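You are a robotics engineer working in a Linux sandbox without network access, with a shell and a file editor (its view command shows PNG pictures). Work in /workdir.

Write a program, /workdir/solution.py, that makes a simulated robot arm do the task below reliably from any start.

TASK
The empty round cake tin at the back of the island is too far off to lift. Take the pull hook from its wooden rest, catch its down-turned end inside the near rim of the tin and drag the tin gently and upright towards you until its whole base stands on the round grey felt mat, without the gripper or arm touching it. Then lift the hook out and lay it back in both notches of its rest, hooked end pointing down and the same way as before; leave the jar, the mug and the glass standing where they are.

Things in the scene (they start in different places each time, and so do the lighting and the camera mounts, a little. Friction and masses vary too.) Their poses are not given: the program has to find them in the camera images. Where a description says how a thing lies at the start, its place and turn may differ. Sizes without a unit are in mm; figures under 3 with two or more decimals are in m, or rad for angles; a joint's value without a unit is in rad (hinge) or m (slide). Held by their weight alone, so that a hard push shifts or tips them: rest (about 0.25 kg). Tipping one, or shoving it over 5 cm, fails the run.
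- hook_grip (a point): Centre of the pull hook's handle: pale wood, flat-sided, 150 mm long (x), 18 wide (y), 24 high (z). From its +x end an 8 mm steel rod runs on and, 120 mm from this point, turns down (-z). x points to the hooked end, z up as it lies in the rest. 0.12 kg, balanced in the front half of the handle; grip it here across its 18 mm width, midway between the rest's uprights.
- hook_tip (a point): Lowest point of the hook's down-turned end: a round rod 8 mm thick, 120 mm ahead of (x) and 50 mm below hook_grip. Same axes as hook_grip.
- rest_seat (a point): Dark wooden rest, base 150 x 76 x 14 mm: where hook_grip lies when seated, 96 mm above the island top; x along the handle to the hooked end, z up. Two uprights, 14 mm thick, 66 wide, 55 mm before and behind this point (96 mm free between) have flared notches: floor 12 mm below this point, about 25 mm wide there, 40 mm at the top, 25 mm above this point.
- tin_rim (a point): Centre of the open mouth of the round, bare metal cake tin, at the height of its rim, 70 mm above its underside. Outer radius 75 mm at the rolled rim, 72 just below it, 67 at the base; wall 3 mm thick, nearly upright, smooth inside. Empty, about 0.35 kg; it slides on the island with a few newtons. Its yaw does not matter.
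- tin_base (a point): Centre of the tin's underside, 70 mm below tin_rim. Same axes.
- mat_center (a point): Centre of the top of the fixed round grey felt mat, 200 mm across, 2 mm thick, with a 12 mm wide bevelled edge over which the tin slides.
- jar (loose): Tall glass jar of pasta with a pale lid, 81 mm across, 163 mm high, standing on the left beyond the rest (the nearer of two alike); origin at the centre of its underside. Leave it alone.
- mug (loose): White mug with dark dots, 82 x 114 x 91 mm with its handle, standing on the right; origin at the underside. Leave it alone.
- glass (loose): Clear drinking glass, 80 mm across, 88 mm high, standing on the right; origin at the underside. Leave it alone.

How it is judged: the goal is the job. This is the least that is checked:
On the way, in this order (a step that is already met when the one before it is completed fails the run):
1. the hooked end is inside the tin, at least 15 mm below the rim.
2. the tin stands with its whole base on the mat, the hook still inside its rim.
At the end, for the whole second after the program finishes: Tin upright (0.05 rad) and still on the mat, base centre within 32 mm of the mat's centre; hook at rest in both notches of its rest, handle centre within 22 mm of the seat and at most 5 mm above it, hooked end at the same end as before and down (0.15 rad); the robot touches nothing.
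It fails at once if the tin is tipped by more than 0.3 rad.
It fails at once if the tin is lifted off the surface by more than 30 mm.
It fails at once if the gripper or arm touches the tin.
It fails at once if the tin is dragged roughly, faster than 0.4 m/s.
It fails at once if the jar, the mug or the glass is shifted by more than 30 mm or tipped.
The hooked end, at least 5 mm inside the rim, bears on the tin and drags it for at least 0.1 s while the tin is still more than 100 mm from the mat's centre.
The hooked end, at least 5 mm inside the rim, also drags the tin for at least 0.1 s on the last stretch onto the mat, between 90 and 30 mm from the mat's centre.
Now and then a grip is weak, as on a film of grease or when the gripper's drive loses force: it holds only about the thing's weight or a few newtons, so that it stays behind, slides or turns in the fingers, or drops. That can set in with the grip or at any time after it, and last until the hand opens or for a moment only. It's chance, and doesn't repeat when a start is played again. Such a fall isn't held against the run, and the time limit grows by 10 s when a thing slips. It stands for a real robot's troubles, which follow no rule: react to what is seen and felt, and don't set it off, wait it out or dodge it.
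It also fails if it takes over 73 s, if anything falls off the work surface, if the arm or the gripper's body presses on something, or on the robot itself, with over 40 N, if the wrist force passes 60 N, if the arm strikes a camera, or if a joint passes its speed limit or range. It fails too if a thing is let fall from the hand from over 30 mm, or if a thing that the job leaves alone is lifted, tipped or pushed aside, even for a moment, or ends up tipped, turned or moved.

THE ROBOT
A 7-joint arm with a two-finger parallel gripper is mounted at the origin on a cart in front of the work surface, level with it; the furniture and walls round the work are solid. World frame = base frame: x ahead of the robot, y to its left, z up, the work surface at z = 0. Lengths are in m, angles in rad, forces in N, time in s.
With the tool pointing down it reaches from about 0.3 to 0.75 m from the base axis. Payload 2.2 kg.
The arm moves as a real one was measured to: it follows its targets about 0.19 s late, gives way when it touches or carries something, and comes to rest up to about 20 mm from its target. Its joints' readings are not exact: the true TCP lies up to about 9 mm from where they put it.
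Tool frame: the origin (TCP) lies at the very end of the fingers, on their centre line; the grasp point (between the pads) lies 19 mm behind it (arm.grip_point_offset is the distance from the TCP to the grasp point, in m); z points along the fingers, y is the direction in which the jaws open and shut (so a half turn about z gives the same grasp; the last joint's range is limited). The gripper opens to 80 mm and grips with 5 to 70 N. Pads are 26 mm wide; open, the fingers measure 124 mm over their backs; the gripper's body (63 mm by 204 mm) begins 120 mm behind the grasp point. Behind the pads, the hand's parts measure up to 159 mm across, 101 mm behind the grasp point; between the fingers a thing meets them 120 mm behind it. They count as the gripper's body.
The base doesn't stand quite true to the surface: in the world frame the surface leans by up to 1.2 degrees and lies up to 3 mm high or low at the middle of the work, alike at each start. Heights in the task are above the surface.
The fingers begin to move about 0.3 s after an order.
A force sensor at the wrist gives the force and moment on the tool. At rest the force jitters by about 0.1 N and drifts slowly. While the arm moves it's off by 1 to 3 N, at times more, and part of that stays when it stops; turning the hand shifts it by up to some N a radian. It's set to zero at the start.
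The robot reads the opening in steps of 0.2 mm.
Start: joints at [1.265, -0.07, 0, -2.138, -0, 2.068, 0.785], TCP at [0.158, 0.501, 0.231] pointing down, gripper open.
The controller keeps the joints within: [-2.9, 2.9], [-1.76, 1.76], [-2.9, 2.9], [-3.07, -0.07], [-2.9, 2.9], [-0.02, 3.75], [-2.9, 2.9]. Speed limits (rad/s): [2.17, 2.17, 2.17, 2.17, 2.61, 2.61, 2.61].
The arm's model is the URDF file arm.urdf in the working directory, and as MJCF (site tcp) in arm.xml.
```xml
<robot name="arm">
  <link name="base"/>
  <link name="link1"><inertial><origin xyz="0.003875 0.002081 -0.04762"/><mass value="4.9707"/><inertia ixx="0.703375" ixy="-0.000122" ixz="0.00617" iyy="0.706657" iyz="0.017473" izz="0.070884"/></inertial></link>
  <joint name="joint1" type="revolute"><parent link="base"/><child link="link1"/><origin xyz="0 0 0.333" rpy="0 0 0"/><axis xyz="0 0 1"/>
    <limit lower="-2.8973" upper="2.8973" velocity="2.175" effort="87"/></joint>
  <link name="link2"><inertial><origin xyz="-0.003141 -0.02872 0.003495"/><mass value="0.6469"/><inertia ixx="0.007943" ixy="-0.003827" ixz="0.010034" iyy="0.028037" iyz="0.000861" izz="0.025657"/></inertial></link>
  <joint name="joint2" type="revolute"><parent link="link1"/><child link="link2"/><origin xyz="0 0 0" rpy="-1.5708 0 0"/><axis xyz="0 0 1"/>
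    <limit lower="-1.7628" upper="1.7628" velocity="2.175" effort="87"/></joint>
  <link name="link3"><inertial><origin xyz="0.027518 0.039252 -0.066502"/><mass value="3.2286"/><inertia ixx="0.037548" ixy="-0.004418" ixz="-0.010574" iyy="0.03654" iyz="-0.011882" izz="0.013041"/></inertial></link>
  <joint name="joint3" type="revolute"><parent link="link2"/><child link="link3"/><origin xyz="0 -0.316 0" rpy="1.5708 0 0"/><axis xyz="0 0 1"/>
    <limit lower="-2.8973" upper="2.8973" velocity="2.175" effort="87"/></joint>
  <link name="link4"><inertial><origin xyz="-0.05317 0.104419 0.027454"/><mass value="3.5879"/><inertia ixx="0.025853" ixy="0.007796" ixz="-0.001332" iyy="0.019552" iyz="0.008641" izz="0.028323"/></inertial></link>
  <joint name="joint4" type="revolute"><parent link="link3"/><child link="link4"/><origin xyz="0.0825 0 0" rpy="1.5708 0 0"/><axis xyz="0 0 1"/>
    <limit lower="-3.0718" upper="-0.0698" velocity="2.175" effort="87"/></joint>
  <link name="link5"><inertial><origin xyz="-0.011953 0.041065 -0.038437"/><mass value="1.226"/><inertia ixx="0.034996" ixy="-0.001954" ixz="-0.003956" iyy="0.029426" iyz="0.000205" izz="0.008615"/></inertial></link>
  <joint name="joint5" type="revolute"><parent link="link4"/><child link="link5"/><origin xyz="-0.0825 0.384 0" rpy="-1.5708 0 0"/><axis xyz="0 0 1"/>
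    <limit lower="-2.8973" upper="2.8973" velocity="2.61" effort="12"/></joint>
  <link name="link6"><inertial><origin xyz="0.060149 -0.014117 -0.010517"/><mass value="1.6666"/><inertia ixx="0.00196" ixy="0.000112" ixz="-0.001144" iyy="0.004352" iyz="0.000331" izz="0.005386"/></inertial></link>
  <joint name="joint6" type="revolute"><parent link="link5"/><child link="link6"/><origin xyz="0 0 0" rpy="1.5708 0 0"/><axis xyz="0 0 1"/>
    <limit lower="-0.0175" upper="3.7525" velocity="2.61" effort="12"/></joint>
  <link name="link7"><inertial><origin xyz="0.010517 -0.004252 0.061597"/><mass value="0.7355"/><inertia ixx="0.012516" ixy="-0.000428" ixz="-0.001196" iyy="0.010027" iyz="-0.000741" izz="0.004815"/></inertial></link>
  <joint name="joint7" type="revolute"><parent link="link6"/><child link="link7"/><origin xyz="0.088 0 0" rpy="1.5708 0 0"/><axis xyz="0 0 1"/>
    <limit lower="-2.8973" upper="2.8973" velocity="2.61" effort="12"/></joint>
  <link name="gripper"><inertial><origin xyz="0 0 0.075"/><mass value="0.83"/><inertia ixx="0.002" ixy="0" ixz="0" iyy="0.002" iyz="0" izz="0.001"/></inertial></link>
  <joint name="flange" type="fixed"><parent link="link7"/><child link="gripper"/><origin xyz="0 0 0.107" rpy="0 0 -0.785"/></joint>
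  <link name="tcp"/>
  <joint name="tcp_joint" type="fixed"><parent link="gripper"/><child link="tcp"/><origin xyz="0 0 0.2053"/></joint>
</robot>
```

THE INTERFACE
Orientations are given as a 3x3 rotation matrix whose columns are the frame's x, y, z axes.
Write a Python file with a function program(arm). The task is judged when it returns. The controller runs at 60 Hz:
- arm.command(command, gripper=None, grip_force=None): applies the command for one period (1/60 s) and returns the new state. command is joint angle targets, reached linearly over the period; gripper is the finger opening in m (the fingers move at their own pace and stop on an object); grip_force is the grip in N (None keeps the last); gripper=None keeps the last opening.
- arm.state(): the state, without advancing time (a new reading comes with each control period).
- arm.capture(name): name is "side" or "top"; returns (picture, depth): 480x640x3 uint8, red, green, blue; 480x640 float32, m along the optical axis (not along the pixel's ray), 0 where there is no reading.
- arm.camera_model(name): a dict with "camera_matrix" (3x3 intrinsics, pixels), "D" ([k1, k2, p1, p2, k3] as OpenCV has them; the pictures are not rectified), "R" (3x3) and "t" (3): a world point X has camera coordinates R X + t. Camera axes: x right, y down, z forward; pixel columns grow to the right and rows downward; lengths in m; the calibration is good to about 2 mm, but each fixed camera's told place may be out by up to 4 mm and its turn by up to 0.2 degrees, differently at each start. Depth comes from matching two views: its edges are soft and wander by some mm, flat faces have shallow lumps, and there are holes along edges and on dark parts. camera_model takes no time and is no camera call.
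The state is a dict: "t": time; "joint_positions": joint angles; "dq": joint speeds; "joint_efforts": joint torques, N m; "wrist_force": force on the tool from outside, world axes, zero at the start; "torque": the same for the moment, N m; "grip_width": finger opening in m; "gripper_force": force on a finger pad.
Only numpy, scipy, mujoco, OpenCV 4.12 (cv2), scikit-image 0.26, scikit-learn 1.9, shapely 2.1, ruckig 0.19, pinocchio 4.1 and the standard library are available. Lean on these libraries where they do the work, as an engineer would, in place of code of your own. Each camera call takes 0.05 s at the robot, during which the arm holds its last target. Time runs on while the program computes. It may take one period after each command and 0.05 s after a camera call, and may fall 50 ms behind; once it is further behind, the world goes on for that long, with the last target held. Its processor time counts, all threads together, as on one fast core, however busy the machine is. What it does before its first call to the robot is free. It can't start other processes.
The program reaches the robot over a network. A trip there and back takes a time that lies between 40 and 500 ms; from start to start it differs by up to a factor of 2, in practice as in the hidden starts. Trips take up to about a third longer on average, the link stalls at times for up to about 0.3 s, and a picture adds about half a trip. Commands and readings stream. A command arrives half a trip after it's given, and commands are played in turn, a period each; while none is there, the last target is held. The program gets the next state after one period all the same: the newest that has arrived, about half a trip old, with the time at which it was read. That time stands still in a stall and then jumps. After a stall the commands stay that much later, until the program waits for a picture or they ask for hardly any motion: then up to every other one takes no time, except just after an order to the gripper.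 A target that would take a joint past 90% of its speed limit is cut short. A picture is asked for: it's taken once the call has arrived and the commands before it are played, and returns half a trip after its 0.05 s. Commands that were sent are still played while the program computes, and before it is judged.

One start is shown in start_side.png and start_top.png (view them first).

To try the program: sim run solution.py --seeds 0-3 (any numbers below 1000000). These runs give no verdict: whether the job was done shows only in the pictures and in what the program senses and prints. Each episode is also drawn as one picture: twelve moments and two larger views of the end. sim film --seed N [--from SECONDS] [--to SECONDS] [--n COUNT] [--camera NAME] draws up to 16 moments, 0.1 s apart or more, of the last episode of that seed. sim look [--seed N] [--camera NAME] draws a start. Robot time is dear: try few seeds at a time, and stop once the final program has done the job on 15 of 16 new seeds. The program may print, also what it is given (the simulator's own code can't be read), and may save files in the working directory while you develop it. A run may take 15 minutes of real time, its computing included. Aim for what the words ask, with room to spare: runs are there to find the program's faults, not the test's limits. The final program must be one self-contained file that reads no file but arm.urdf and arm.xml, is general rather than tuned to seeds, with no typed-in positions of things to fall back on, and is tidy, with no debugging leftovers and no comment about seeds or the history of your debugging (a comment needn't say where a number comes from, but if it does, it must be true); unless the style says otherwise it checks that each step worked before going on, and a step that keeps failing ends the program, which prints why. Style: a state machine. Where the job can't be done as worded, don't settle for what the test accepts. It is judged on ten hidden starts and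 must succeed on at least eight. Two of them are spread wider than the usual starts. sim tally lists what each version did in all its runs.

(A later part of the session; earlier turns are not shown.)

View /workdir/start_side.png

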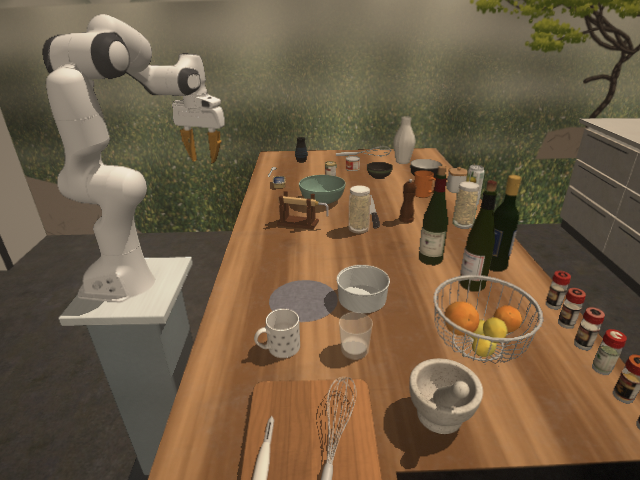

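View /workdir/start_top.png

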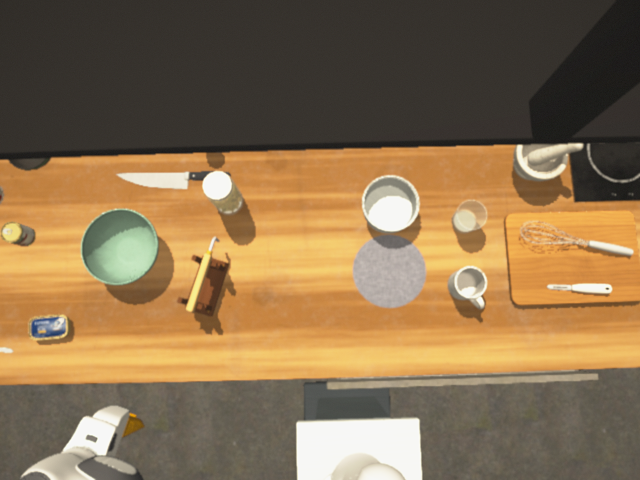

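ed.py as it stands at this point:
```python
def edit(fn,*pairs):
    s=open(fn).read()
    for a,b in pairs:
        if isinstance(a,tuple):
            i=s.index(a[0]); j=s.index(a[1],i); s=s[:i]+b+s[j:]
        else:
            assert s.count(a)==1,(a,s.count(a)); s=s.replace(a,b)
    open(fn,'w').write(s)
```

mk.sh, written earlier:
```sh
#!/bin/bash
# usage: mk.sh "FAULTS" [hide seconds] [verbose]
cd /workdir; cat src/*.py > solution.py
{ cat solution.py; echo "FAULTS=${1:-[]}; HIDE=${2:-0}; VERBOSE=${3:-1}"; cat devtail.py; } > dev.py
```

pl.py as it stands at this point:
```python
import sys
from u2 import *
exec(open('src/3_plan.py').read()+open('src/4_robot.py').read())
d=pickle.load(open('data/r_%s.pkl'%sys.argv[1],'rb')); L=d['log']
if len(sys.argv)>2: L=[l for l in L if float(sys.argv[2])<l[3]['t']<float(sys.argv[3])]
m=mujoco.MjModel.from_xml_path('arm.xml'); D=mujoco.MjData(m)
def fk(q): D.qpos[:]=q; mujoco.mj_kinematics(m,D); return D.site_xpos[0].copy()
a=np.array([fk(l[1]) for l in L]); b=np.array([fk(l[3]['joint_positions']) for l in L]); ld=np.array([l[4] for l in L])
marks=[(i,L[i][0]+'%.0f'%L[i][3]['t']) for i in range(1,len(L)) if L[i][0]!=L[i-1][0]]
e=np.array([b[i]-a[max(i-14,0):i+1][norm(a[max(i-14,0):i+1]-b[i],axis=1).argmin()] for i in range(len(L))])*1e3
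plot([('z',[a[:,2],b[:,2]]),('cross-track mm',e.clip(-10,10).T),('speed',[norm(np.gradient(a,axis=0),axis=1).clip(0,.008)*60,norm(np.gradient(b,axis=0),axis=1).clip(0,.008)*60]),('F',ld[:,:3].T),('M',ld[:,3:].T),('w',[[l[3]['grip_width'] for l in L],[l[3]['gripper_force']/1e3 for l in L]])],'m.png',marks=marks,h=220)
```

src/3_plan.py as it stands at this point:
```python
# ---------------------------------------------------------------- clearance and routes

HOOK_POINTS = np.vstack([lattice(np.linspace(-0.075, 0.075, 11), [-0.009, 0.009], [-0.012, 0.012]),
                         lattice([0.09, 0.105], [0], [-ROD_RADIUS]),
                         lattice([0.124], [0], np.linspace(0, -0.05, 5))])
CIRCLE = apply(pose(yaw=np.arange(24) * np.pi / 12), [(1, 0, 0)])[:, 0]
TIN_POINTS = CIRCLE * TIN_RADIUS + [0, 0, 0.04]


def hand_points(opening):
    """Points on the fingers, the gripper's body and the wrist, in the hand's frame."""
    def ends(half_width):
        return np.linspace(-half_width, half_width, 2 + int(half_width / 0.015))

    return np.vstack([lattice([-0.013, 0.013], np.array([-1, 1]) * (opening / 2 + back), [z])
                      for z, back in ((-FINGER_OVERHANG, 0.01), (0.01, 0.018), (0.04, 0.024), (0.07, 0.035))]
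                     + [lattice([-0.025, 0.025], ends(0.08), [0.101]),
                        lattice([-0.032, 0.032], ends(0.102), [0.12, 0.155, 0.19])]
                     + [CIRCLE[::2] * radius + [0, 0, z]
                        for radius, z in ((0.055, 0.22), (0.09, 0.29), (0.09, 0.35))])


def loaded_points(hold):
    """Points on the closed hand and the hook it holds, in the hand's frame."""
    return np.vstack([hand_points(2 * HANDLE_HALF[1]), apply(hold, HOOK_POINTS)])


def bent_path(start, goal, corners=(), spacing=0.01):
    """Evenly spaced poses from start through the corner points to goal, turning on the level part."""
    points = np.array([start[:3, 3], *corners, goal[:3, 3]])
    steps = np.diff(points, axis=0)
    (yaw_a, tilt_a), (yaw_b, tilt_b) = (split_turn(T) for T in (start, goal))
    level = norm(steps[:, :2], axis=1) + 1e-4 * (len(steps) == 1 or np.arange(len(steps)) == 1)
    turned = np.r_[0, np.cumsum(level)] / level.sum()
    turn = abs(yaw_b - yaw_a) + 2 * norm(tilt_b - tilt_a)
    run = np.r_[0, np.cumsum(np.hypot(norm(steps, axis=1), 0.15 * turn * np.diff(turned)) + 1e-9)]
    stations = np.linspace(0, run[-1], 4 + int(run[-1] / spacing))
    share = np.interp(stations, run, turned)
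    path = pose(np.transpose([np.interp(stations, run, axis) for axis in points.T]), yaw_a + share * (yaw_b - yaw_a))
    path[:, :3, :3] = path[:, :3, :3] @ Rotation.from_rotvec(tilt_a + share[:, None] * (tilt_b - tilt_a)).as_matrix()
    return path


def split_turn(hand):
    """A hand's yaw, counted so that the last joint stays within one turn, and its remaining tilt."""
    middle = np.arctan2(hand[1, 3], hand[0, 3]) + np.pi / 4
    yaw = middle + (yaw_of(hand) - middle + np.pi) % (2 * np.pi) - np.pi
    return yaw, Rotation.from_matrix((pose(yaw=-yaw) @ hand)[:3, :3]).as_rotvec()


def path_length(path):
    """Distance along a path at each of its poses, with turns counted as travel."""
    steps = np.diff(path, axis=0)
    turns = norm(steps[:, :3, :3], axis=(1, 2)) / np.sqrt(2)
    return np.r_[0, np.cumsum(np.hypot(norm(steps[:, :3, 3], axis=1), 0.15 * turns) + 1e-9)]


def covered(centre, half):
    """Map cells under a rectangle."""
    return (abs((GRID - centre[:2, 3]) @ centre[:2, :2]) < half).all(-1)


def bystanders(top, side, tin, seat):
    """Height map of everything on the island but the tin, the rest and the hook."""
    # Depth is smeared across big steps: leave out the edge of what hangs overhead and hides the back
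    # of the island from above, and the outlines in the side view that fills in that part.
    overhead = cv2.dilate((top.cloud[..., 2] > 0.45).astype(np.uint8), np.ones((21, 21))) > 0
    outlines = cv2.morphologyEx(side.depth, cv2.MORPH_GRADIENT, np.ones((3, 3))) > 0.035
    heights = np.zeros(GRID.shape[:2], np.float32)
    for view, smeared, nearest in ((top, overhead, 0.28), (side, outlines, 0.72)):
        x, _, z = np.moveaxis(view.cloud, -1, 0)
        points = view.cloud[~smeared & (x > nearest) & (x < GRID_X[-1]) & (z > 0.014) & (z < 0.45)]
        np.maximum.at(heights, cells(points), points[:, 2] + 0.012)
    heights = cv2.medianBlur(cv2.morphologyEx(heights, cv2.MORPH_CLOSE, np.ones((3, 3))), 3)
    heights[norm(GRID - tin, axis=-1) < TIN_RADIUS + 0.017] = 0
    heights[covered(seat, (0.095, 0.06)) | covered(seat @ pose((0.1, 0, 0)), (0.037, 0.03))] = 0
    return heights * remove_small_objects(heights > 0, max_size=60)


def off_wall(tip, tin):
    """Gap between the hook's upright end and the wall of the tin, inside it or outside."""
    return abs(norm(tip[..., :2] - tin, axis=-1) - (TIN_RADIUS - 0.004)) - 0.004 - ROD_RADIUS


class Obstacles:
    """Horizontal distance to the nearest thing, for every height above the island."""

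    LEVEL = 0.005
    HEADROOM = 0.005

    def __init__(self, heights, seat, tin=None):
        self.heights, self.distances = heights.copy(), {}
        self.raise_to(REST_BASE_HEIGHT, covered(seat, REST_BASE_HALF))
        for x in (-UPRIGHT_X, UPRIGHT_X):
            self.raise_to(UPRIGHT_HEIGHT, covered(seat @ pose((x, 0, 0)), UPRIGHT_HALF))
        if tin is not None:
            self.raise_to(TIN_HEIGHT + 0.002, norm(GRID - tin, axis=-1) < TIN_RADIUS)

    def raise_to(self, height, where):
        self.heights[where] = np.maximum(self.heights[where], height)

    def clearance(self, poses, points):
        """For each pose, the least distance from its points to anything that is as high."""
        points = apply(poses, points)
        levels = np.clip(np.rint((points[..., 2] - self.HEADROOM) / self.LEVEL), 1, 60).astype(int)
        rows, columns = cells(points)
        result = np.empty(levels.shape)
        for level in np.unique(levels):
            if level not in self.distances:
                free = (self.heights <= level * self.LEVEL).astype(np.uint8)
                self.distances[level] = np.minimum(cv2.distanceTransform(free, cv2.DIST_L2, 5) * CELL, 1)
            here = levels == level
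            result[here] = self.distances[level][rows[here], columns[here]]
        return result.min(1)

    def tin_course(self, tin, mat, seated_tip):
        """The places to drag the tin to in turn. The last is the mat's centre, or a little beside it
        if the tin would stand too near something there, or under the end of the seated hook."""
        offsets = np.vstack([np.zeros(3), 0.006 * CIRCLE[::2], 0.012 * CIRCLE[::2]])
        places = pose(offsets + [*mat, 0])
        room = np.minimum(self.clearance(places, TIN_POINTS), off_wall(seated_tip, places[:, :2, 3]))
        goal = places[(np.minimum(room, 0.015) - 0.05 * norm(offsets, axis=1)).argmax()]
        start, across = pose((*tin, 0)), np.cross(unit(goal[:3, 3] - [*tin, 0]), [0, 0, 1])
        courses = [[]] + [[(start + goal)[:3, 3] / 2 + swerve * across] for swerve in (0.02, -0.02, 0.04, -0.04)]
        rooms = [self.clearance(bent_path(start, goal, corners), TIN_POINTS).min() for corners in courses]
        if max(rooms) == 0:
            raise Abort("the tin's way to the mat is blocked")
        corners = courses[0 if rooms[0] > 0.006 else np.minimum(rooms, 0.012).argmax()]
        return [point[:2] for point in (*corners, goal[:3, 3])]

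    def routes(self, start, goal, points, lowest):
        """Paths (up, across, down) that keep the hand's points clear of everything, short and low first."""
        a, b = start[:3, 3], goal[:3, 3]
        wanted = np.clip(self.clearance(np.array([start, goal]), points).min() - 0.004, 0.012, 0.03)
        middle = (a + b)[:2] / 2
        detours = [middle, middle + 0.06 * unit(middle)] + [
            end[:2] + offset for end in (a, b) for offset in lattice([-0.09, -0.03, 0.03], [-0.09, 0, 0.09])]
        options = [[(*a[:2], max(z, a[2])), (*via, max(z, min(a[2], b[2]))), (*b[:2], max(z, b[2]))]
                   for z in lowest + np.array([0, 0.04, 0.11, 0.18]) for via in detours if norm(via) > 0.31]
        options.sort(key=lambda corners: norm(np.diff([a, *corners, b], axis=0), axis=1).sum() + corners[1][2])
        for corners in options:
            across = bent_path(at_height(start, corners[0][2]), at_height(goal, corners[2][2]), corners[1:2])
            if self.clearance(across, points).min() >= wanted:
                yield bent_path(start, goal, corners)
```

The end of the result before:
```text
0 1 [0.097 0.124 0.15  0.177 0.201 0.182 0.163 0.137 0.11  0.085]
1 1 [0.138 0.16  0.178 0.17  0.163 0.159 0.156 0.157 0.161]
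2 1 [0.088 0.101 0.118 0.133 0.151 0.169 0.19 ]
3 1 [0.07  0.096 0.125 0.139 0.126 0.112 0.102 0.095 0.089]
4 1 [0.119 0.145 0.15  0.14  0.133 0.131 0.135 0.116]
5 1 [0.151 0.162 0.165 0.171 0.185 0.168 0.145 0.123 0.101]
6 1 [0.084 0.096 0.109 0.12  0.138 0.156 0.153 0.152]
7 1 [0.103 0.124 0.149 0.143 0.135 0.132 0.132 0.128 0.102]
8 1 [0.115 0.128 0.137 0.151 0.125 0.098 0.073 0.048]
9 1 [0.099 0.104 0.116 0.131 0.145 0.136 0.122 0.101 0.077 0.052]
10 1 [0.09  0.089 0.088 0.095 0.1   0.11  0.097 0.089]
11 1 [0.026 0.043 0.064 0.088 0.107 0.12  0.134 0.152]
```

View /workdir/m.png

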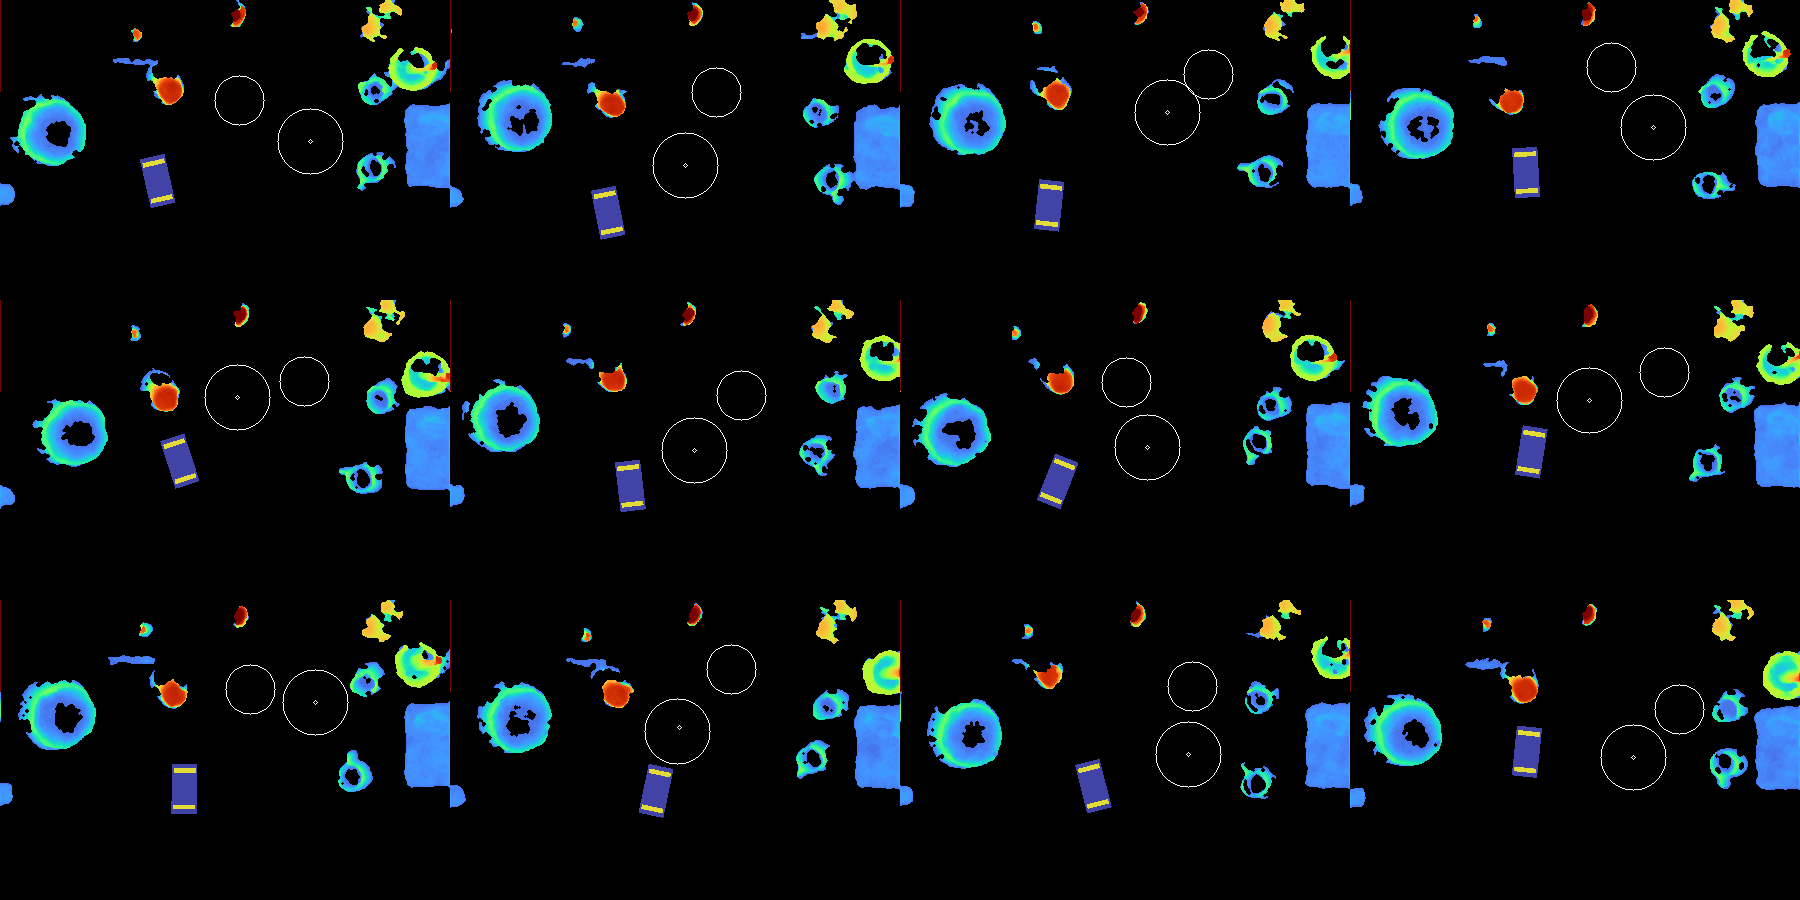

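```bash
cd /workdir; python - <<'E'
from ed import edit
edit('src/3_plan.py',("    return heights * remove_small_objects(heights > 0, max_size=60)","""    standing = remove_small_objects(heights > 0, max_size=60)
    # Thin rims read low in places, so each cell takes the greatest height near it.
    return cv2.dilate(heights * standing, np.ones((15, 15))) * standing"""))
E
./mk.sh; sed -n '/clearance and routes/,$p' solution.py; awk 'length>120{print FILENAME": "FNR": "length}' solution.py; wc -l solution.py
```

```text
# ---------------------------------------------------------------- clearance and routes

HOOK_POINTS = np.vstack([lattice(np.linspace(-0.075, 0.075, 11), [-0.009, 0.009], [-0.012, 0.012]),
                         lattice([0.09, 0.105], [0], [-ROD_RADIUS]),
                         lattice([0.124], [0], np.linspace(0, -0.05, 5))])
CIRCLE = apply(pose(yaw=np.arange(24) * np.pi / 12), [(1, 0, 0)])[:, 0]
TIN_POINTS = CIRCLE * TIN_RADIUS + [0, 0, 0.04]


def hand_points(opening):
    """Points on the fingers, the gripper's body and the wrist, in the hand's frame."""
    def ends(half_width):
        return np.linspace(-half_width, half_width, 2 + int(half_width / 0.015))

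    return np.vstack([lattice([-0.013, 0.013], np.array([-1, 1]) * (opening / 2 + back), [z])
                      for z, back in ((-FINGER_OVERHANG, 0.01), (0.01, 0.018), (0.04, 0.024), (0.07, 0.035))]
                     + [lattice([-0.025, 0.025], ends(0.08), [0.101]),
                        lattice([-0.032, 0.032], ends(0.102), [0.12, 0.155, 0.19])]
                     + [CIRCLE[::2] * radius + [0, 0, z]
                        for radius, z in ((0.055, 0.22), (0.09, 0.29), (0.09, 0.35))])


def loaded_points(hold):
    """Points on the closed hand and the hook it holds, in the hand's frame."""
    return np.vstack([hand_points(2 * HANDLE_HALF[1]), apply(hold, HOOK_POINTS)])


def bent_path(start, goal, corners=(), spacing=0.01):
    """Evenly spaced poses from start through the corner points to goal, turning on the level part."""
    points = np.array([start[:3, 3], *corners, goal[:3, 3]])
    steps = np.diff(points, axis=0)
    (yaw_a, tilt_a), (yaw_b, tilt_b) = (split_turn(T) for T in (start, goal))
    level = norm(steps[:, :2], axis=1) + 1e-4 * (len(steps) == 1 or np.arange(len(steps)) == 1)
    turned = np.r_[0, np.cumsum(level)] / level.sum()
    turn = abs(yaw_b - yaw_a) + 2 * norm(tilt_b - tilt_a)
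    run = np.r_[0, np.cumsum(np.hypot(norm(steps, axis=1), 0.15 * turn * np.diff(turned)) + 1e-9)]
    stations = np.linspace(0, run[-1], 4 + int(run[-1] / spacing))
    share = np.interp(stations, run, turned)
    path = pose(np.transpose([np.interp(stations, run, axis) for axis in points.T]), yaw_a + share * (yaw_b - yaw_a))
    path[:, :3, :3] = path[:, :3, :3] @ Rotation.from_rotvec(tilt_a + share[:, None] * (tilt_b - tilt_a)).as_matrix()
    return path


def split_turn(hand):
    """A hand's yaw, counted so that the last joint stays within one turn, and its remaining tilt."""
    middle = np.arctan2(hand[1, 3], hand[0, 3]) + np.pi / 4
    yaw = middle + (yaw_of(hand) - middle + np.pi) % (2 * np.pi) - np.pi
    return yaw, Rotation.from_matrix((pose(yaw=-yaw) @ hand)[:3, :3]).as_rotvec()


def path_length(path):
    """Distance along a path at each of its poses, with turns counted as travel."""
    steps = np.diff(path, axis=0)
    turns = norm(steps[:, :3, :3], axis=(1, 2)) / np.sqrt(2)
    return np.r_[0, np.cumsum(np.hypot(norm(steps[:, :3, 3], axis=1), 0.15 * turns) + 1e-9)]


def covered(centre, half):
    """Map cells under a rectangle."""
    return (abs((GRID - centre[:2, 3]) @ centre[:2, :2]) < half).all(-1)


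def bystanders(top, side, tin, seat):
    """Height map of everything on the island but the tin, the rest and the hook."""
    # Depth is smeared across big steps: leave out the edge of what hangs overhead and hides the back
    # of the island from above, and the outlines in the side view that fills in that part.
    overhead = cv2.dilate((top.cloud[..., 2] > 0.45).astype(np.uint8), np.ones((21, 21))) > 0
    outlines = cv2.morphologyEx(side.depth, cv2.MORPH_GRADIENT, np.ones((3, 3))) > 0.035
    heights = np.zeros(GRID.shape[:2], np.float32)
    for view, smeared, nearest in ((top, overhead, 0.28), (side, outlines, 0.72)):
        x, _, z = np.moveaxis(view.cloud, -1, 0)
        points = view.cloud[~smeared & (x > nearest) & (x < GRID_X[-1]) & (z > 0.014) & (z < 0.45)]
        np.maximum.at(heights, cells(points), points[:, 2] + 0.012)
    heights = cv2.medianBlur(cv2.morphologyEx(heights, cv2.MORPH_CLOSE, np.ones((3, 3))), 3)
    heights[norm(GRID - tin, axis=-1) < TIN_RADIUS + 0.017] = 0
    heights[covered(seat, (0.095, 0.06)) | covered(seat @ pose((0.1, 0, 0)), (0.037, 0.03))] = 0
    standing = remove_small_objects(heights > 0, max_size=60)
    # Thin rims read low in places, so each cell takes the greatest height near it.
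    return cv2.dilate(heights * standing, np.ones((15, 15))) * standing


def off_wall(tip, tin):
    """Gap between the hook's upright end and the wall of the tin, inside it or outside."""
    return abs(norm(tip[..., :2] - tin, axis=-1) - (TIN_RADIUS - 0.004)) - 0.004 - ROD_RADIUS


class Obstacles:
    """Horizontal distance to the nearest thing, for every height above the island."""

    LEVEL = 0.005
    HEADROOM = 0.005

    def __init__(self, heights, seat, tin=None):
        self.heights, self.distances = heights.copy(), {}
        self.raise_to(REST_BASE_HEIGHT, covered(seat, REST_BASE_HALF))
        for x in (-UPRIGHT_X, UPRIGHT_X):
            self.raise_to(UPRIGHT_HEIGHT, covered(seat @ pose((x, 0, 0)), UPRIGHT_HALF))
        if tin is not None:
            self.raise_to(TIN_HEIGHT + 0.002, norm(GRID - tin, axis=-1) < TIN_RADIUS)

    def raise_to(self, height, where):
        self.heights[where] = np.maximum(self.heights[where], height)

    def clearance(self, poses, points):
        """For each pose, the least distance from its points to anything that is as high."""
        points = apply(poses, points)
        levels = np.clip(np.rint((points[..., 2] - self.HEADROOM) / self.LEVEL), 1, 60).astype(int)
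        rows, columns = cells(points)
        result = np.empty(levels.shape)
        for level in np.unique(levels):
            if level not in self.distances:
                free = (self.heights <= level * self.LEVEL).astype(np.uint8)
                self.distances[level] = np.minimum(cv2.distanceTransform(free, cv2.DIST_L2, 5) * CELL, 1)
            here = levels == level
            result[here] = self.distances[level][rows[here], columns[here]]
        return result.min(1)

    def tin_course(self, tin, mat, seated_tip):
        """The places to drag the tin to in turn. The last is the mat's centre, or a little beside it
        if the tin would stand too near something there, or under the end of the seated hook."""
        offsets = np.vstack([np.zeros(3), 0.006 * CIRCLE[::2], 0.012 * CIRCLE[::2]])
        places = pose(offsets + [*mat, 0])
        room = np.minimum(self.clearance(places, TIN_POINTS), off_wall(seated_tip, places[:, :2, 3]))
        goal = places[(np.minimum(room, 0.015) - 0.05 * norm(offsets, axis=1)).argmax()]
        start, across = pose((*tin, 0)), np.cross(unit(goal[:3, 3] - [*tin, 0]), [0, 0, 1])
        courses = [[]] + [[(start + goal)[:3, 3] / 2 + swerve * across] for swerve in (0.02, -0.02, 0.04, -0.04)]
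        rooms = [self.clearance(bent_path(start, goal, corners), TIN_POINTS).min() for corners in courses]
        if max(rooms) == 0:
            raise Abort("the tin's way to the mat is blocked")
        corners = courses[0 if rooms[0] > 0.006 else np.minimum(rooms, 0.012).argmax()]
        return [point[:2] for point in (*corners, goal[:3, 3])]

    def routes(self, start, goal, points, lowest):
        """Paths (up, across, down) that keep the hand's points clear of everything, short and low first."""
        a, b = start[:3, 3], goal[:3, 3]
        wanted = np.clip(self.clearance(np.array([start, goal]), points).min() - 0.004, 0.012, 0.03)
        middle = (a + b)[:2] / 2
        detours = [middle, middle + 0.06 * unit(middle)] + [
            end[:2] + offset for end in (a, b) for offset in lattice([-0.09, -0.03, 0.03], [-0.09, 0, 0.09])]
        options = [[(*a[:2], max(z, a[2])), (*via, max(z, min(a[2], b[2]))), (*b[:2], max(z, b[2]))]
                   for z in lowest + np.array([0, 0.04, 0.11, 0.18]) for via in detours if norm(via) > 0.31]
        options.sort(key=lambda corners: norm(np.diff([a, *corners, b], axis=0), axis=1).sum() + corners[1][2])
        for corners in options:
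            across = bent_path(at_height(start, corners[0][2]), at_height(goal, corners[2][2]), corners[1:2])
            if self.clearance(across, points).min() >= wanted:
                yield bent_path(start, goal, corners)


# ---------------------------------------------------------------- arm control

class Robot:
    """Cartesian moves of the hand. The arm is a soft spring about its joint targets, so these are
    offset by what it takes to overcome its friction, damping and inertia."""

    JOINT_STIFFNESS = np.diag([40.0, 30, 50, 25, 35, 25, 10])
    JOINT_DAMPING = np.diag([4.0, 6, 5, 5, 2.8, 2, 0.8])
    FLANGE_STIFFNESS = np.repeat([400.0, 15], 3)
    FLANGE_DAMPING = np.repeat([37.0, 2], 3)
    FRICTION = np.array([0.75, 1.12, 0.7, 0.92, 0.7, 0.84, 0.44])
    BIAS = np.array([-0.05, 0.6, 0, -1.05, 0.17, -0.28, 0.1])
    SAG = 4.0                           # weight at the flange that the controller does not carry, N
    WEIGHT_MOMENT = 2.2                 # on the wrist sensor per radian of tilt, N m
    LOWER = np.array([-2.8, -1.66, -2.8, -2.99, -2.8, 0.1, -2.8])
    UPPER = np.array([2.8, 1.66, 2.8, -0.5, 2.8, 3.62, 2.8])
    MOVING = [0, 1, 3, 4, 5, 6]         # the third joint stays put
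    TOP_JOINT_SPEED = 1.3

    def __init__(self, arm, model):
        self.arm, self.model, self.data = arm, model, mujoco.MjData(model)
        self.surface = np.eye(4)
        self.tcp_to_hand = pose((0, 0, -arm.grip_point_offset), roll=np.pi)
        self.state = arm.state()
        self.q = np.array(self.state["joint_positions"])
        self.command = self.q.copy()
        self.trim, self.push, self.payload = np.zeros(7), np.zeros(7), 0.0
        self.loads = deque([np.zeros(6)], maxlen=8)
        self.fresh = True

    def forward(self, q):
        self.data.qpos[:] = q
        mujoco.mj_kinematics(self.model, self.data)
        mujoco.mj_comPos(self.model, self.data)
        tcp = np.eye(4)
        tcp[:3] = np.c_[self.data.site_xmat[0].reshape(3, 3), self.data.site_xpos[0]]
        return tcp

    def jacobian(self, point):
        J = np.zeros((6, 7))
        mujoco.mj_jac(self.model, self.data, J[:3], J[3:], point, self.model.nbody - 1)
        return J

    def hand_at(self, q):
        return inv(self.surface) @ self.forward(q) @ self.tcp_to_hand

    @property
    def hand(self):
        return self.hand_at(self.state["joint_positions"])

    @property
    def aim(self):
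        return self.hand_at(self.q)

    @property
    def load(self):
        """Smoothed force and moment on the tool."""
        return np.mean(self.loads, 0)

    def joint_path(self, path, allowance=0.0):
        """Joint angles along a path that starts near the arm, or None if it is out of reach."""
        q, angles = self.q.copy(), []
        for tcp in self.surface @ path @ inv(self.tcp_to_hand):
            for _ in range(30):
                now = self.forward(q)
                error = np.r_[tcp[:3, 3] - now[:3, 3], cv2.Rodrigues(tcp[:3, :3] @ now[:3, :3].T)[0].ravel()]
                if norm(error) < 2e-5:
                    break
                J = self.jacobian(now[:3, 3])[:, self.MOVING]
                q[self.MOVING] += np.clip(np.linalg.solve(J.T @ J + 1e-5 * np.eye(6), J.T @ error), -0.2, 0.2)
            if norm(error) > 1e-3 or not self.within_range(q, allowance):
                return None
            angles.append(q.copy())
        return np.array(angles)

    def reaches(self, *hands):
        """Whether the arm can take each of these hand poses with its joints well within range."""
        for hand in hands:
            upright = pose(hand[:3, 3], yaw_of(hand))
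            angles = self.joint_path(np.vstack([bent_path(self.aim, upright, spacing=0.1),
                                                bent_path(upright, hand, spacing=0.1)]), np.inf)
            if angles is None or not self.within_range(angles[-1], -0.05):
                return False
        return True

    def within_range(self, q, allowance):
        return (q > self.LOWER - allowance).all() and (q < self.UPPER + allowance).all()

    def tick(self, **grip):
        """Send the present command for one period."""
        before = self.state["t"]
        self.state = self.arm.command(self.command, **grip)
        self.fresh = self.state["t"] > before
        if self.fresh:
            fingers = self.forward(self.state["joint_positions"])[:3, 2]
            own = self.WEIGHT_MOMENT * np.cross(fingers, [0, 0, -1])
            self.loads.append(np.r_[self.state["wrist_force"], self.state["torque"] - own])

    def servo(self, speed=np.zeros(7), acceleration=np.zeros(7), learn=0.0):
        """One period towards self.q; learn is the rate at which a lasting error is trimmed out."""
        self.forward(self.q)
        J = self.jacobian(self.data.xpos[-1])
        stiffness = self.JOINT_STIFFNESS + J.T * self.FLANGE_STIFFNESS @ J
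        damping = self.JOINT_DAMPING + J.T * self.FLANGE_DAMPING @ J
        inertia = np.zeros(7)
        mujoco.mj_forward(self.model, self.data)
        mujoco.mj_mulM(self.model, self.data, inertia, acceleration)
        error = self.q - self.state["joint_positions"]
        self.push += 0.25 * (np.tanh(error / 0.002 + speed / 0.01) - self.push)
        if self.fresh:
            self.trim = np.clip(self.trim + learn * stiffness @ error, -self.FRICTION, self.FRICTION)
        self.trim *= 1 - np.minimum(abs(speed) * DT / 0.1, 1)
        torque = (self.BIAS + (self.SAG + self.payload) * J[2] + self.trim
                  + 0.85 * self.FRICTION * self.push + damping @ speed + inertia)
        self.command = np.clip(self.q + np.linalg.solve(stiffness, torque), self.LOWER - 0.06, self.UPPER + 0.06)
        self.tick()

    def wait(self, seconds, **grip):
        for _ in range(round(seconds / DT)):
            self.tick(**grip)

    def halt(self):
        """Stay where the arm is, without pressing on what it has met."""
        self.q[self.MOVING] = np.asarray(self.state["joint_positions"])[self.MOVING]
        self.push[:] = 0
        for _ in range(15):
            self.servo()

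    def settle(self, tolerance, stop=None, seconds=1.2):
        """Come to rest at the target. Returns False if stop() cut it short."""
        for count in range(round(seconds / DT)):
            self.servo(learn=0.045 * (count > 6))
            if stop and stop():
                self.halt()
                return False
            error = inv(self.aim) @ self.hand
            if (count >= 4 and self.fresh and max(abs(self.state["dq"])) < 0.03
                    and max(norm(error[:3, 3]), 0.15 * turn_of(error)) < tolerance):
                break
        return True

    def follow(self, path, speed, stop=None, tolerance=0.004):
        """Move along a path at up to this speed. Returns False if stop() cut the move short."""
        angles = self.joint_path(path, 0.03)
        if angles is None:
< truncated lines 294-636 >
... obstacles, points = self.obstacles(with_tin=False), loaded_points(self.hold)
        self.course = obstacles.tin_course(self.tin, self.mat, apply(self.seat_pose, HOOK_TIP))
        pulls = unit(np.diff([self.tin, *self.course], axis=0))
        tips = [self.tin + TIP_FREE * pulls[0], *(self.course + (TIP_ON_WALL + 0.005) * pulls)]
        options = []
        for yaw in np.arange(-1.2, 1.21, 0.1):
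            first, *corners, last = (self.hand_for_tip(tip, yaw, DRAG_HEIGHT) for tip in tips)
            room = obstacles.clearance(bent_path(first, last, [c[:3, 3] for c in corners]), points).min()
            skew = np.arccos(-pulls @ [np.cos(yaw), np.sin(yaw)]).max()
            cramped = max(0.33 - norm(last[:2, 3]), 0) + max(norm(first[:2, 3]) - 0.7, 0)
            if room > 0.01 and skew < MAX_SKEW - 0.1:
                options.append((skew ** 2 + 2 * yaw ** 2 - 100 * min(room, 0.04) + 30 * cramped, first, last))
        for _, first, last in sorted(options, key=lambda option: option[0]):
            above = shifted(first, (0, 0, CARRY_HEIGHT - DRAG_HEIGHT))
            if self.robot.reaches(above, first, last):
                return self.carry(above) or self.insert
        raise Abort("there is no room to drag the tin to the mat")

    def insert(self):
        robot = self.robot
        self.track_rest(self.look("top"))
        above = robot.aim
        robot.move(shifted(above, (0, 0, DRAG_HEIGHT - CARRY_HEIGHT)), 0.09, self.watch(4, 0.25), 0.002)
        repair = self.check_hold()
        if repair:
            return repair
        tip = apply(self.hook, HOOK_TIP)
        if tip[2] > TIN_HEIGHT - 0.015 or norm(tip[:2] - self.tin) > TIP_ON_WALL + 0.008:
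            robot.move(above, 0.1)
            return self.retry("the hooked end did not go into the tin", self.carry_to_tin)
        return self.drag

    def drag(self):
        """Pull the tin one step along its course."""
        robot, before = self.robot, self.tin
        pull, left = unit(self.course[0] - self.tin), norm(self.course[0] - self.tin)
        level = robot.aim @ self.hold
        if np.arccos(-pull @ unit(level[:2, 0])) > MAX_SKEW:
            return self.unhook
        lead = (apply(robot.hand @ self.hold, HOOK_TIP)[:2] - self.tin) @ pull
        lead = min(lead, TIP_ON_WALL + 0.015) if lead > TIP_ON_WALL - 0.012 else TIP_ON_WALL
        goal = self.tin + pull * (lead + left / np.ceil(left / DRAG_STEP - 0.1))
        robot.move(self.hand_for_tip(goal, yaw_of(level), DRAG_HEIGHT), 0.07, self.watch(10))
        # Where the tin must be if it has followed; the cameras correct this if they can see it.
        reach = (apply(robot.hand @ self.hold, HOOK_TIP)[:2] - self.tin) @ pull
        self.tin = self.tin + pull * max(reach - lead, 0)
        repair = self.check_hold()
        if repair:
            return repair
        if norm(self.course[0] - self.tin) < CENTRED * len(self.course):
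            self.course.pop(0)
            return self.drag if self.course else self.unhook
        if norm(apply(self.hook, HOOK_TIP)[:2] - self.tin) > TIP_ON_WALL + 0.025:
            return self.retry("the tin did not follow the hook", self.unhook)
        if norm(self.tin - before) < 0.005:
            return self.retry("the tin did not move", self.drag)
        return self.drag

    def unhook(self):
        robot = self.robot
        tip = apply(robot.aim @ self.hold, HOOK_TIP)[:2]
        free = robot.aim[:3, 3] + [*unit(self.tin - tip) * 0.02, 0]
        above = shifted(robot.aim, free - robot.aim[:3, 3] + [0, 0, CARRY_HEIGHT - DRAG_HEIGHT])
        robot.follow(bent_path(robot.aim, above, [free]), 0.1, self.watch(6))
        repair = self.check_hold()
        if repair:
            return repair
        self.track_rest(self.look("top"))
        return self.carry_to_tin if self.tin_to_mat() > ON_MAT else self.carry_to_rest

    def clear_seat(self):
        """The seat, moved a little along the rest if the hooked end would come down on the tin."""
        seats = self.seat_pose @ pose(lattice((0, -0.004, -0.008, -0.012, 0.005), [0], [0]))
        return seats[np.minimum(off_wall(apply(seats, [HOOK_TIP])[:, 0], self.tin), 0.012).argmax()]

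    def righting_pose(self, hold):
        """The hand pose that lays a hook that is not held upright in the notches, rolled towards upright
        as far as the room beside the rest allows, so that it falls on its next face. None if there is none."""
        obstacles, roll, body = self.obstacles(), roll_of(hold), hand_points(OPENING)
        seat = self.clear_seat() if hold[0, 0] > 0 else self.seat_pose @ pose(yaw=np.pi)
        for tilt, way in lattice((1.3, 1.15, 1.0, 0.9), (-1, 1) if abs(roll) > 2.5 else [np.sign(roll)]):
            hand = shifted(seat, (0, 0, 0.004)) @ pose(roll=roll - way * tilt) @ inv(hold)
            above = shifted(hand, (0, 0, CARRY_HEIGHT - SEAT_HEIGHT))
            room = min(obstacles.clearance(bent_path(self.unrolled(above), above), loaded_points(hold)).min(),
                       obstacles.clearance(np.array([hand, hand @ APPROACH]), body).min())
            if room > 0.015 and apply(hand, body)[:, 2].min() > 0.025 and self.robot.reaches(hand, above, hand @ APPROACH):
                return hand
        return None

    @staticmethod
    def unrolled(hand):
        return pose(hand[:3, 3] + [0, 0, 0.02], yaw_of(hand))

    def carry_to_rest(self):
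        self.accept_slide()
        self.placing = self.clear_seat() @ inv(self.hold) if self.hook_upright() else self.righting_pose(self.hold)
        if self.placing is None:
            return self.retry("the hook cannot be turned upright as it is held", self.set_down)
        above = shifted(self.placing, (0, 0, CARRY_HEIGHT - SEAT_HEIGHT))
        if self.hook_upright():
            return self.carry(above) or self.seat
        repair = self.carry(self.unrolled(above))
        if repair:
            return repair
        self.robot.move(above, 0.25, self.hook_lost)
        return self.slipped("the hook is out of the hand", self.release) if self.hook_lost() else self.seat

    def seat(self):
        robot, upright = self.robot, self.hook_upright()
        above = robot.aim
        robot.move(shifted(self.placing, (0, 0, -0.001)), 0.05, self.watch(3, 0.35 if upright else 0.6), 0.003)
        if self.hook_lost():
            return self.slipped("the hook is out of the hand", self.release)
        if robot.hand[2, 3] - self.placing[2, 3] < 0.014:
            return self.release if upright else self.turn_over
        repair = self.check_hold() if upright else None
        if repair:
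            return repair
        robot.move(above, 0.1)
        self.look_past_hand()
        return self.retry("the handle did not go into the notches", self.carry_to_rest)

    def look_past_hand(self):
        """Take the hook aside, so that the rest can be found again from above."""
        aside = pose((*unit(self.seat_pose[:2, 3] - [0, 0.3]) * 0.42, 0.26))
        self.robot.follow(self.route(aside, self.hold), 0.25)
        self.track_rest(self.look("top"))

    def let_go(self):
        """Open the fingers; a rolled hand also backs off along them and turns upright."""
        robot = self.robot
        robot.grip(OPENING)
        robot.payload = 0.0
        if abs(robot.aim[2, 1]) > 0.1:
            clear = robot.aim @ APPROACH
            upright = pose((*robot.aim[:2, 3], max(clear[2, 3], CARRY_HEIGHT + 0.02)), yaw_of(clear))
            robot.move(clear, 0.18, tolerance=0.01)
            robot.follow(bent_path(clear, upright, [(*clear[:2, 3], upright[2, 3])]), 0.3, tolerance=0.01)

    def turn_over(self):
        """Let a rolled hook fall flat in the notches, and take it from there if work is left."""
        placed = self.placing @ self.hold
        self.hook = pose((*placed[:2, 3], SEAT_HEIGHT), yaw_of(placed),
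                         roll=np.rint(roll_of(placed) / (np.pi / 2)) * np.pi / 2)
        self.hook_seen = False
        self.let_go()
        if self.seated(self.hook) and self.tin_to_mat() < ON_MAT:
            return self.withdraw
        return self.pick

    def release(self):
        self.let_go()
        return self.withdraw

    def withdraw(self):
        """Take the hand back towards the robot, out of the top camera's way."""
        robot = self.robot
        if robot.state["t"] > self.deadline - 5:
            robot.move(shifted(robot.aim, (0, 0, 0.05)), 0.2, tolerance=0.02)
            raise Abort("there is no time left to look at the result")
        park = pose((0.19, 0.27, 0.23), split_turn(robot.aim)[0].clip(-0.4, 2.6))
        robot.follow(self.route(park, lowest=0.2), 0.35, tolerance=0.02)
        return self.locate

    def seated(self, hook):
        error = inv(self.seat_pose) @ hook
        return (abs(error[:3, 3]) < [0.017, 0.009, 0.008]).all() and turn_of(error) < 0.2

    def locate(self):
        """Find the hook, the rest and the tin again and see what is left to do."""
        top, side = self.look("top"), self.look("side")
        hook, score = find_hook(top, side)
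        if not self.track_tin(side, top) or score < 1.3:
            return self.retry("the tin or the hook was not found", self.locate)
        self.hook, self.hook_seen = hook, True
        self.track_rest(top)
        if self.seated(hook) and self.tin_to_mat() < ON_MAT:
            print(f"done: tin {1000 * self.tin_to_mat():.0f} mm from the mat's centre, "
                  f"hook {1000 * norm((hook - self.seat_pose)[:3, 3]):.0f} mm from its seat")
            return None
        off_flat = (roll_of(hook) + np.pi / 4) % (np.pi / 2) - np.pi / 4
        if self.seated(hook):
            self.hook = pose((*hook[:2, 3], SEAT_HEIGHT), yaw_of(hook))
        elif abs(off_flat) < 0.25:
            self.hook = hook @ pose(roll=-off_flat)
        return self.retry("the hook has to be taken again", self.pick)

    # ---- after a slip

    def set_down(self):
        """Lower a hook that has moved in the fingers onto what is beneath it, to take it afresh."""
        robot = self.robot
        pivot = apply(inv(self.hook), robot.hand[:3, 3])
        at_rest = inv(self.seat_pose) @ self.hook
        front = apply(self.hook, [HOOK_BEND, HOOK_TIP])
        aligned = np.cos(self.heading() - yaw_of(self.seat_pose)) > 0.98
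        if norm((robot.hand - self.grasp)[:3, 3]) < 0.03:
            path = bent_path(robot.aim, self.grasp)
        elif aligned and (abs(at_rest[:2, 3]) < [0.04, 0.012]).all() and abs(pivot[0]) < 0.03:
            goal = apply(self.seat_pose @ pose(roll=roll_of(self.hold)), pivot)
            path = bent_path(robot.aim, shifted(robot.aim, goal - robot.aim[:3, 3]))
        elif norm(front[:, :2] - self.tin, axis=1).min() < TIN_RADIUS and front[1, 2] < TIN_HEIGHT + 0.02:
            path = self.onto_rim(pivot)
        else:
            path = self.onto_island(pivot)
        if path is not None and not robot.follow(path, 0.08, robot.feels(3.5)):
            robot.grip(0.0, PIVOT_GRIP_FORCE)
            nearest = norm(path[:, :3, 3] - robot.aim[:3, 3], axis=1).argmin()
            remainder = np.concatenate([robot.aim[None], path[nearest + 1:]])
            if len(remainder) > 3 and not self.hook_lost():
                robot.follow(remainder, 0.08, robot.feels(9))
        return self.release

    def onto_rim(self, pivot):
        """Path that leaves the rod on the tin's rim and the handle's far end on the island."""
        robot = self.robot
        heading = pose((*self.tin, 0), self.heading())
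        sideways = np.clip((inv(heading) @ self.hook)[1, 3], -0.025, 0.025)
        rim = heading @ pose((-np.sqrt(TIN_RADIUS ** 2 - sideways ** 2), sideways, TIN_HEIGHT))
        lying = rim @ pose(pitch=-0.35) @ pose((-0.1, 0, ROD_RADIUS))
        goal = apply(lying, pivot)
        goal[2] = max(goal[2] - 0.003, FINGER_OVERHANG + 0.002)
        return bent_path(robot.aim, shifted(robot.aim, goal - robot.aim[:3, 3]))

    def heading(self):
        """Yaw of the held hook, however far it has pitched."""
        return yaw_of(self.robot.hand) + np.pi * (self.hold[0, 0] < 0)

    def onto_island(self, pivot):
        """Go to the nearest free place and stand the hook on its end there. Returns the path on
        which the hand then swings it down about that end, or None if it has dropped meanwhile."""
        robot, obstacles = self.robot, self.obstacles()
        hook = pose(yaw=-self.heading()) @ self.hook
        pitch = np.arctan2(-hook[2, 0], hook[0, 0])
        end = HOOK_TIP if self.hook_upright() else HOOK_BEND - [0, 0, HANDLE_HALF[2]]
        flat = -np.arctan2(-end[2] - HANDLE_HALF[2], HOOK_BEND[0] + HANDLE_HALF[0])
        # A steeply hanging hook would fold the wrong way: the hand leans to bring its end forward.
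        for lean in np.clip(pitch - 0.95, 0, (0.7, 0.45, 0)):
            swing = pose(pitch=np.linspace(pitch - lean, flat, 12)) @ pose(-end, roll=roll_of(self.hold))
            grip = apply(swing, [pivot])[:, 0]
            grip[:, 2] = np.maximum(np.minimum.accumulate(grip[:, 2]) - 0.003, FINGER_OVERHANG)
            hands = pose(grip, pitch=np.linspace(-lean, 0, 12)) @ pose(yaw=np.pi * (self.hold[0, 0] < 0))
            swept = np.vstack([*apply(swing[::3], HOOK_POINTS[::2]), apply(swing[-1], hand_points(0.09)),
                               apply(hands[-1], hand_points(OPENING))])
            place = self.free_place(obstacles, swept, hands[[0, -1]])
            if place is not None:
                break
        else:
            raise Abort("there is no free place to put the hook down")
        path = self.route(shifted(place @ hands[0], (0, 0, 0.015)), inv(robot.hand) @ self.hook,
                          max(CARRY_HEIGHT, norm(end - pivot) + 0.025))
        robot.follow(path, 0.15, self.hook_lost)
        return None if self.hook_lost() else np.concatenate([robot.aim[None], place @ hands])

    def free_place(self, obstacles, swept, hands):
        """The nearest pose on the island that leaves the swept points clear and the hands in reach."""
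        rows = lattice(np.arange(0.4, 0.75, 0.025), np.arange(-0.3, 0.45, 0.025), np.arange(-3, 4) * 0.35)
        places = pose(rows * [1, 1, 0], rows[:, 2])
        first, last = ((places @ hand)[:, :2, 3] for hand in hands)
        cost = (norm(first - self.robot.hand[:2, 3], axis=1)
                + 0.1 * (1 - np.cos(rows[:, 2] - self.heading())) + 0.03 * abs(rows[:, 2]))
        usable = np.flatnonzero((last[:, 0] > 0.36) & (norm(last, axis=1) < 0.68))
        room = obstacles.clearance(places[usable], swept)
        order = np.argsort(cost[usable] - 20 * np.minimum(room, 0.03))
        for place in places[usable[order[room[order] > 0.01][:25]]]:
            if self.robot.reaches(*place @ hands):
                return place
        return None


def program(arm):
    try:
        Job(arm, mujoco.MjModel.from_xml_path("arm.xml")).run()
    except Abort as reason:
        print(f"stopped: {reason}")
solution.py: 972: 135
solution.py: 1144: 123
1333 solution.py
```

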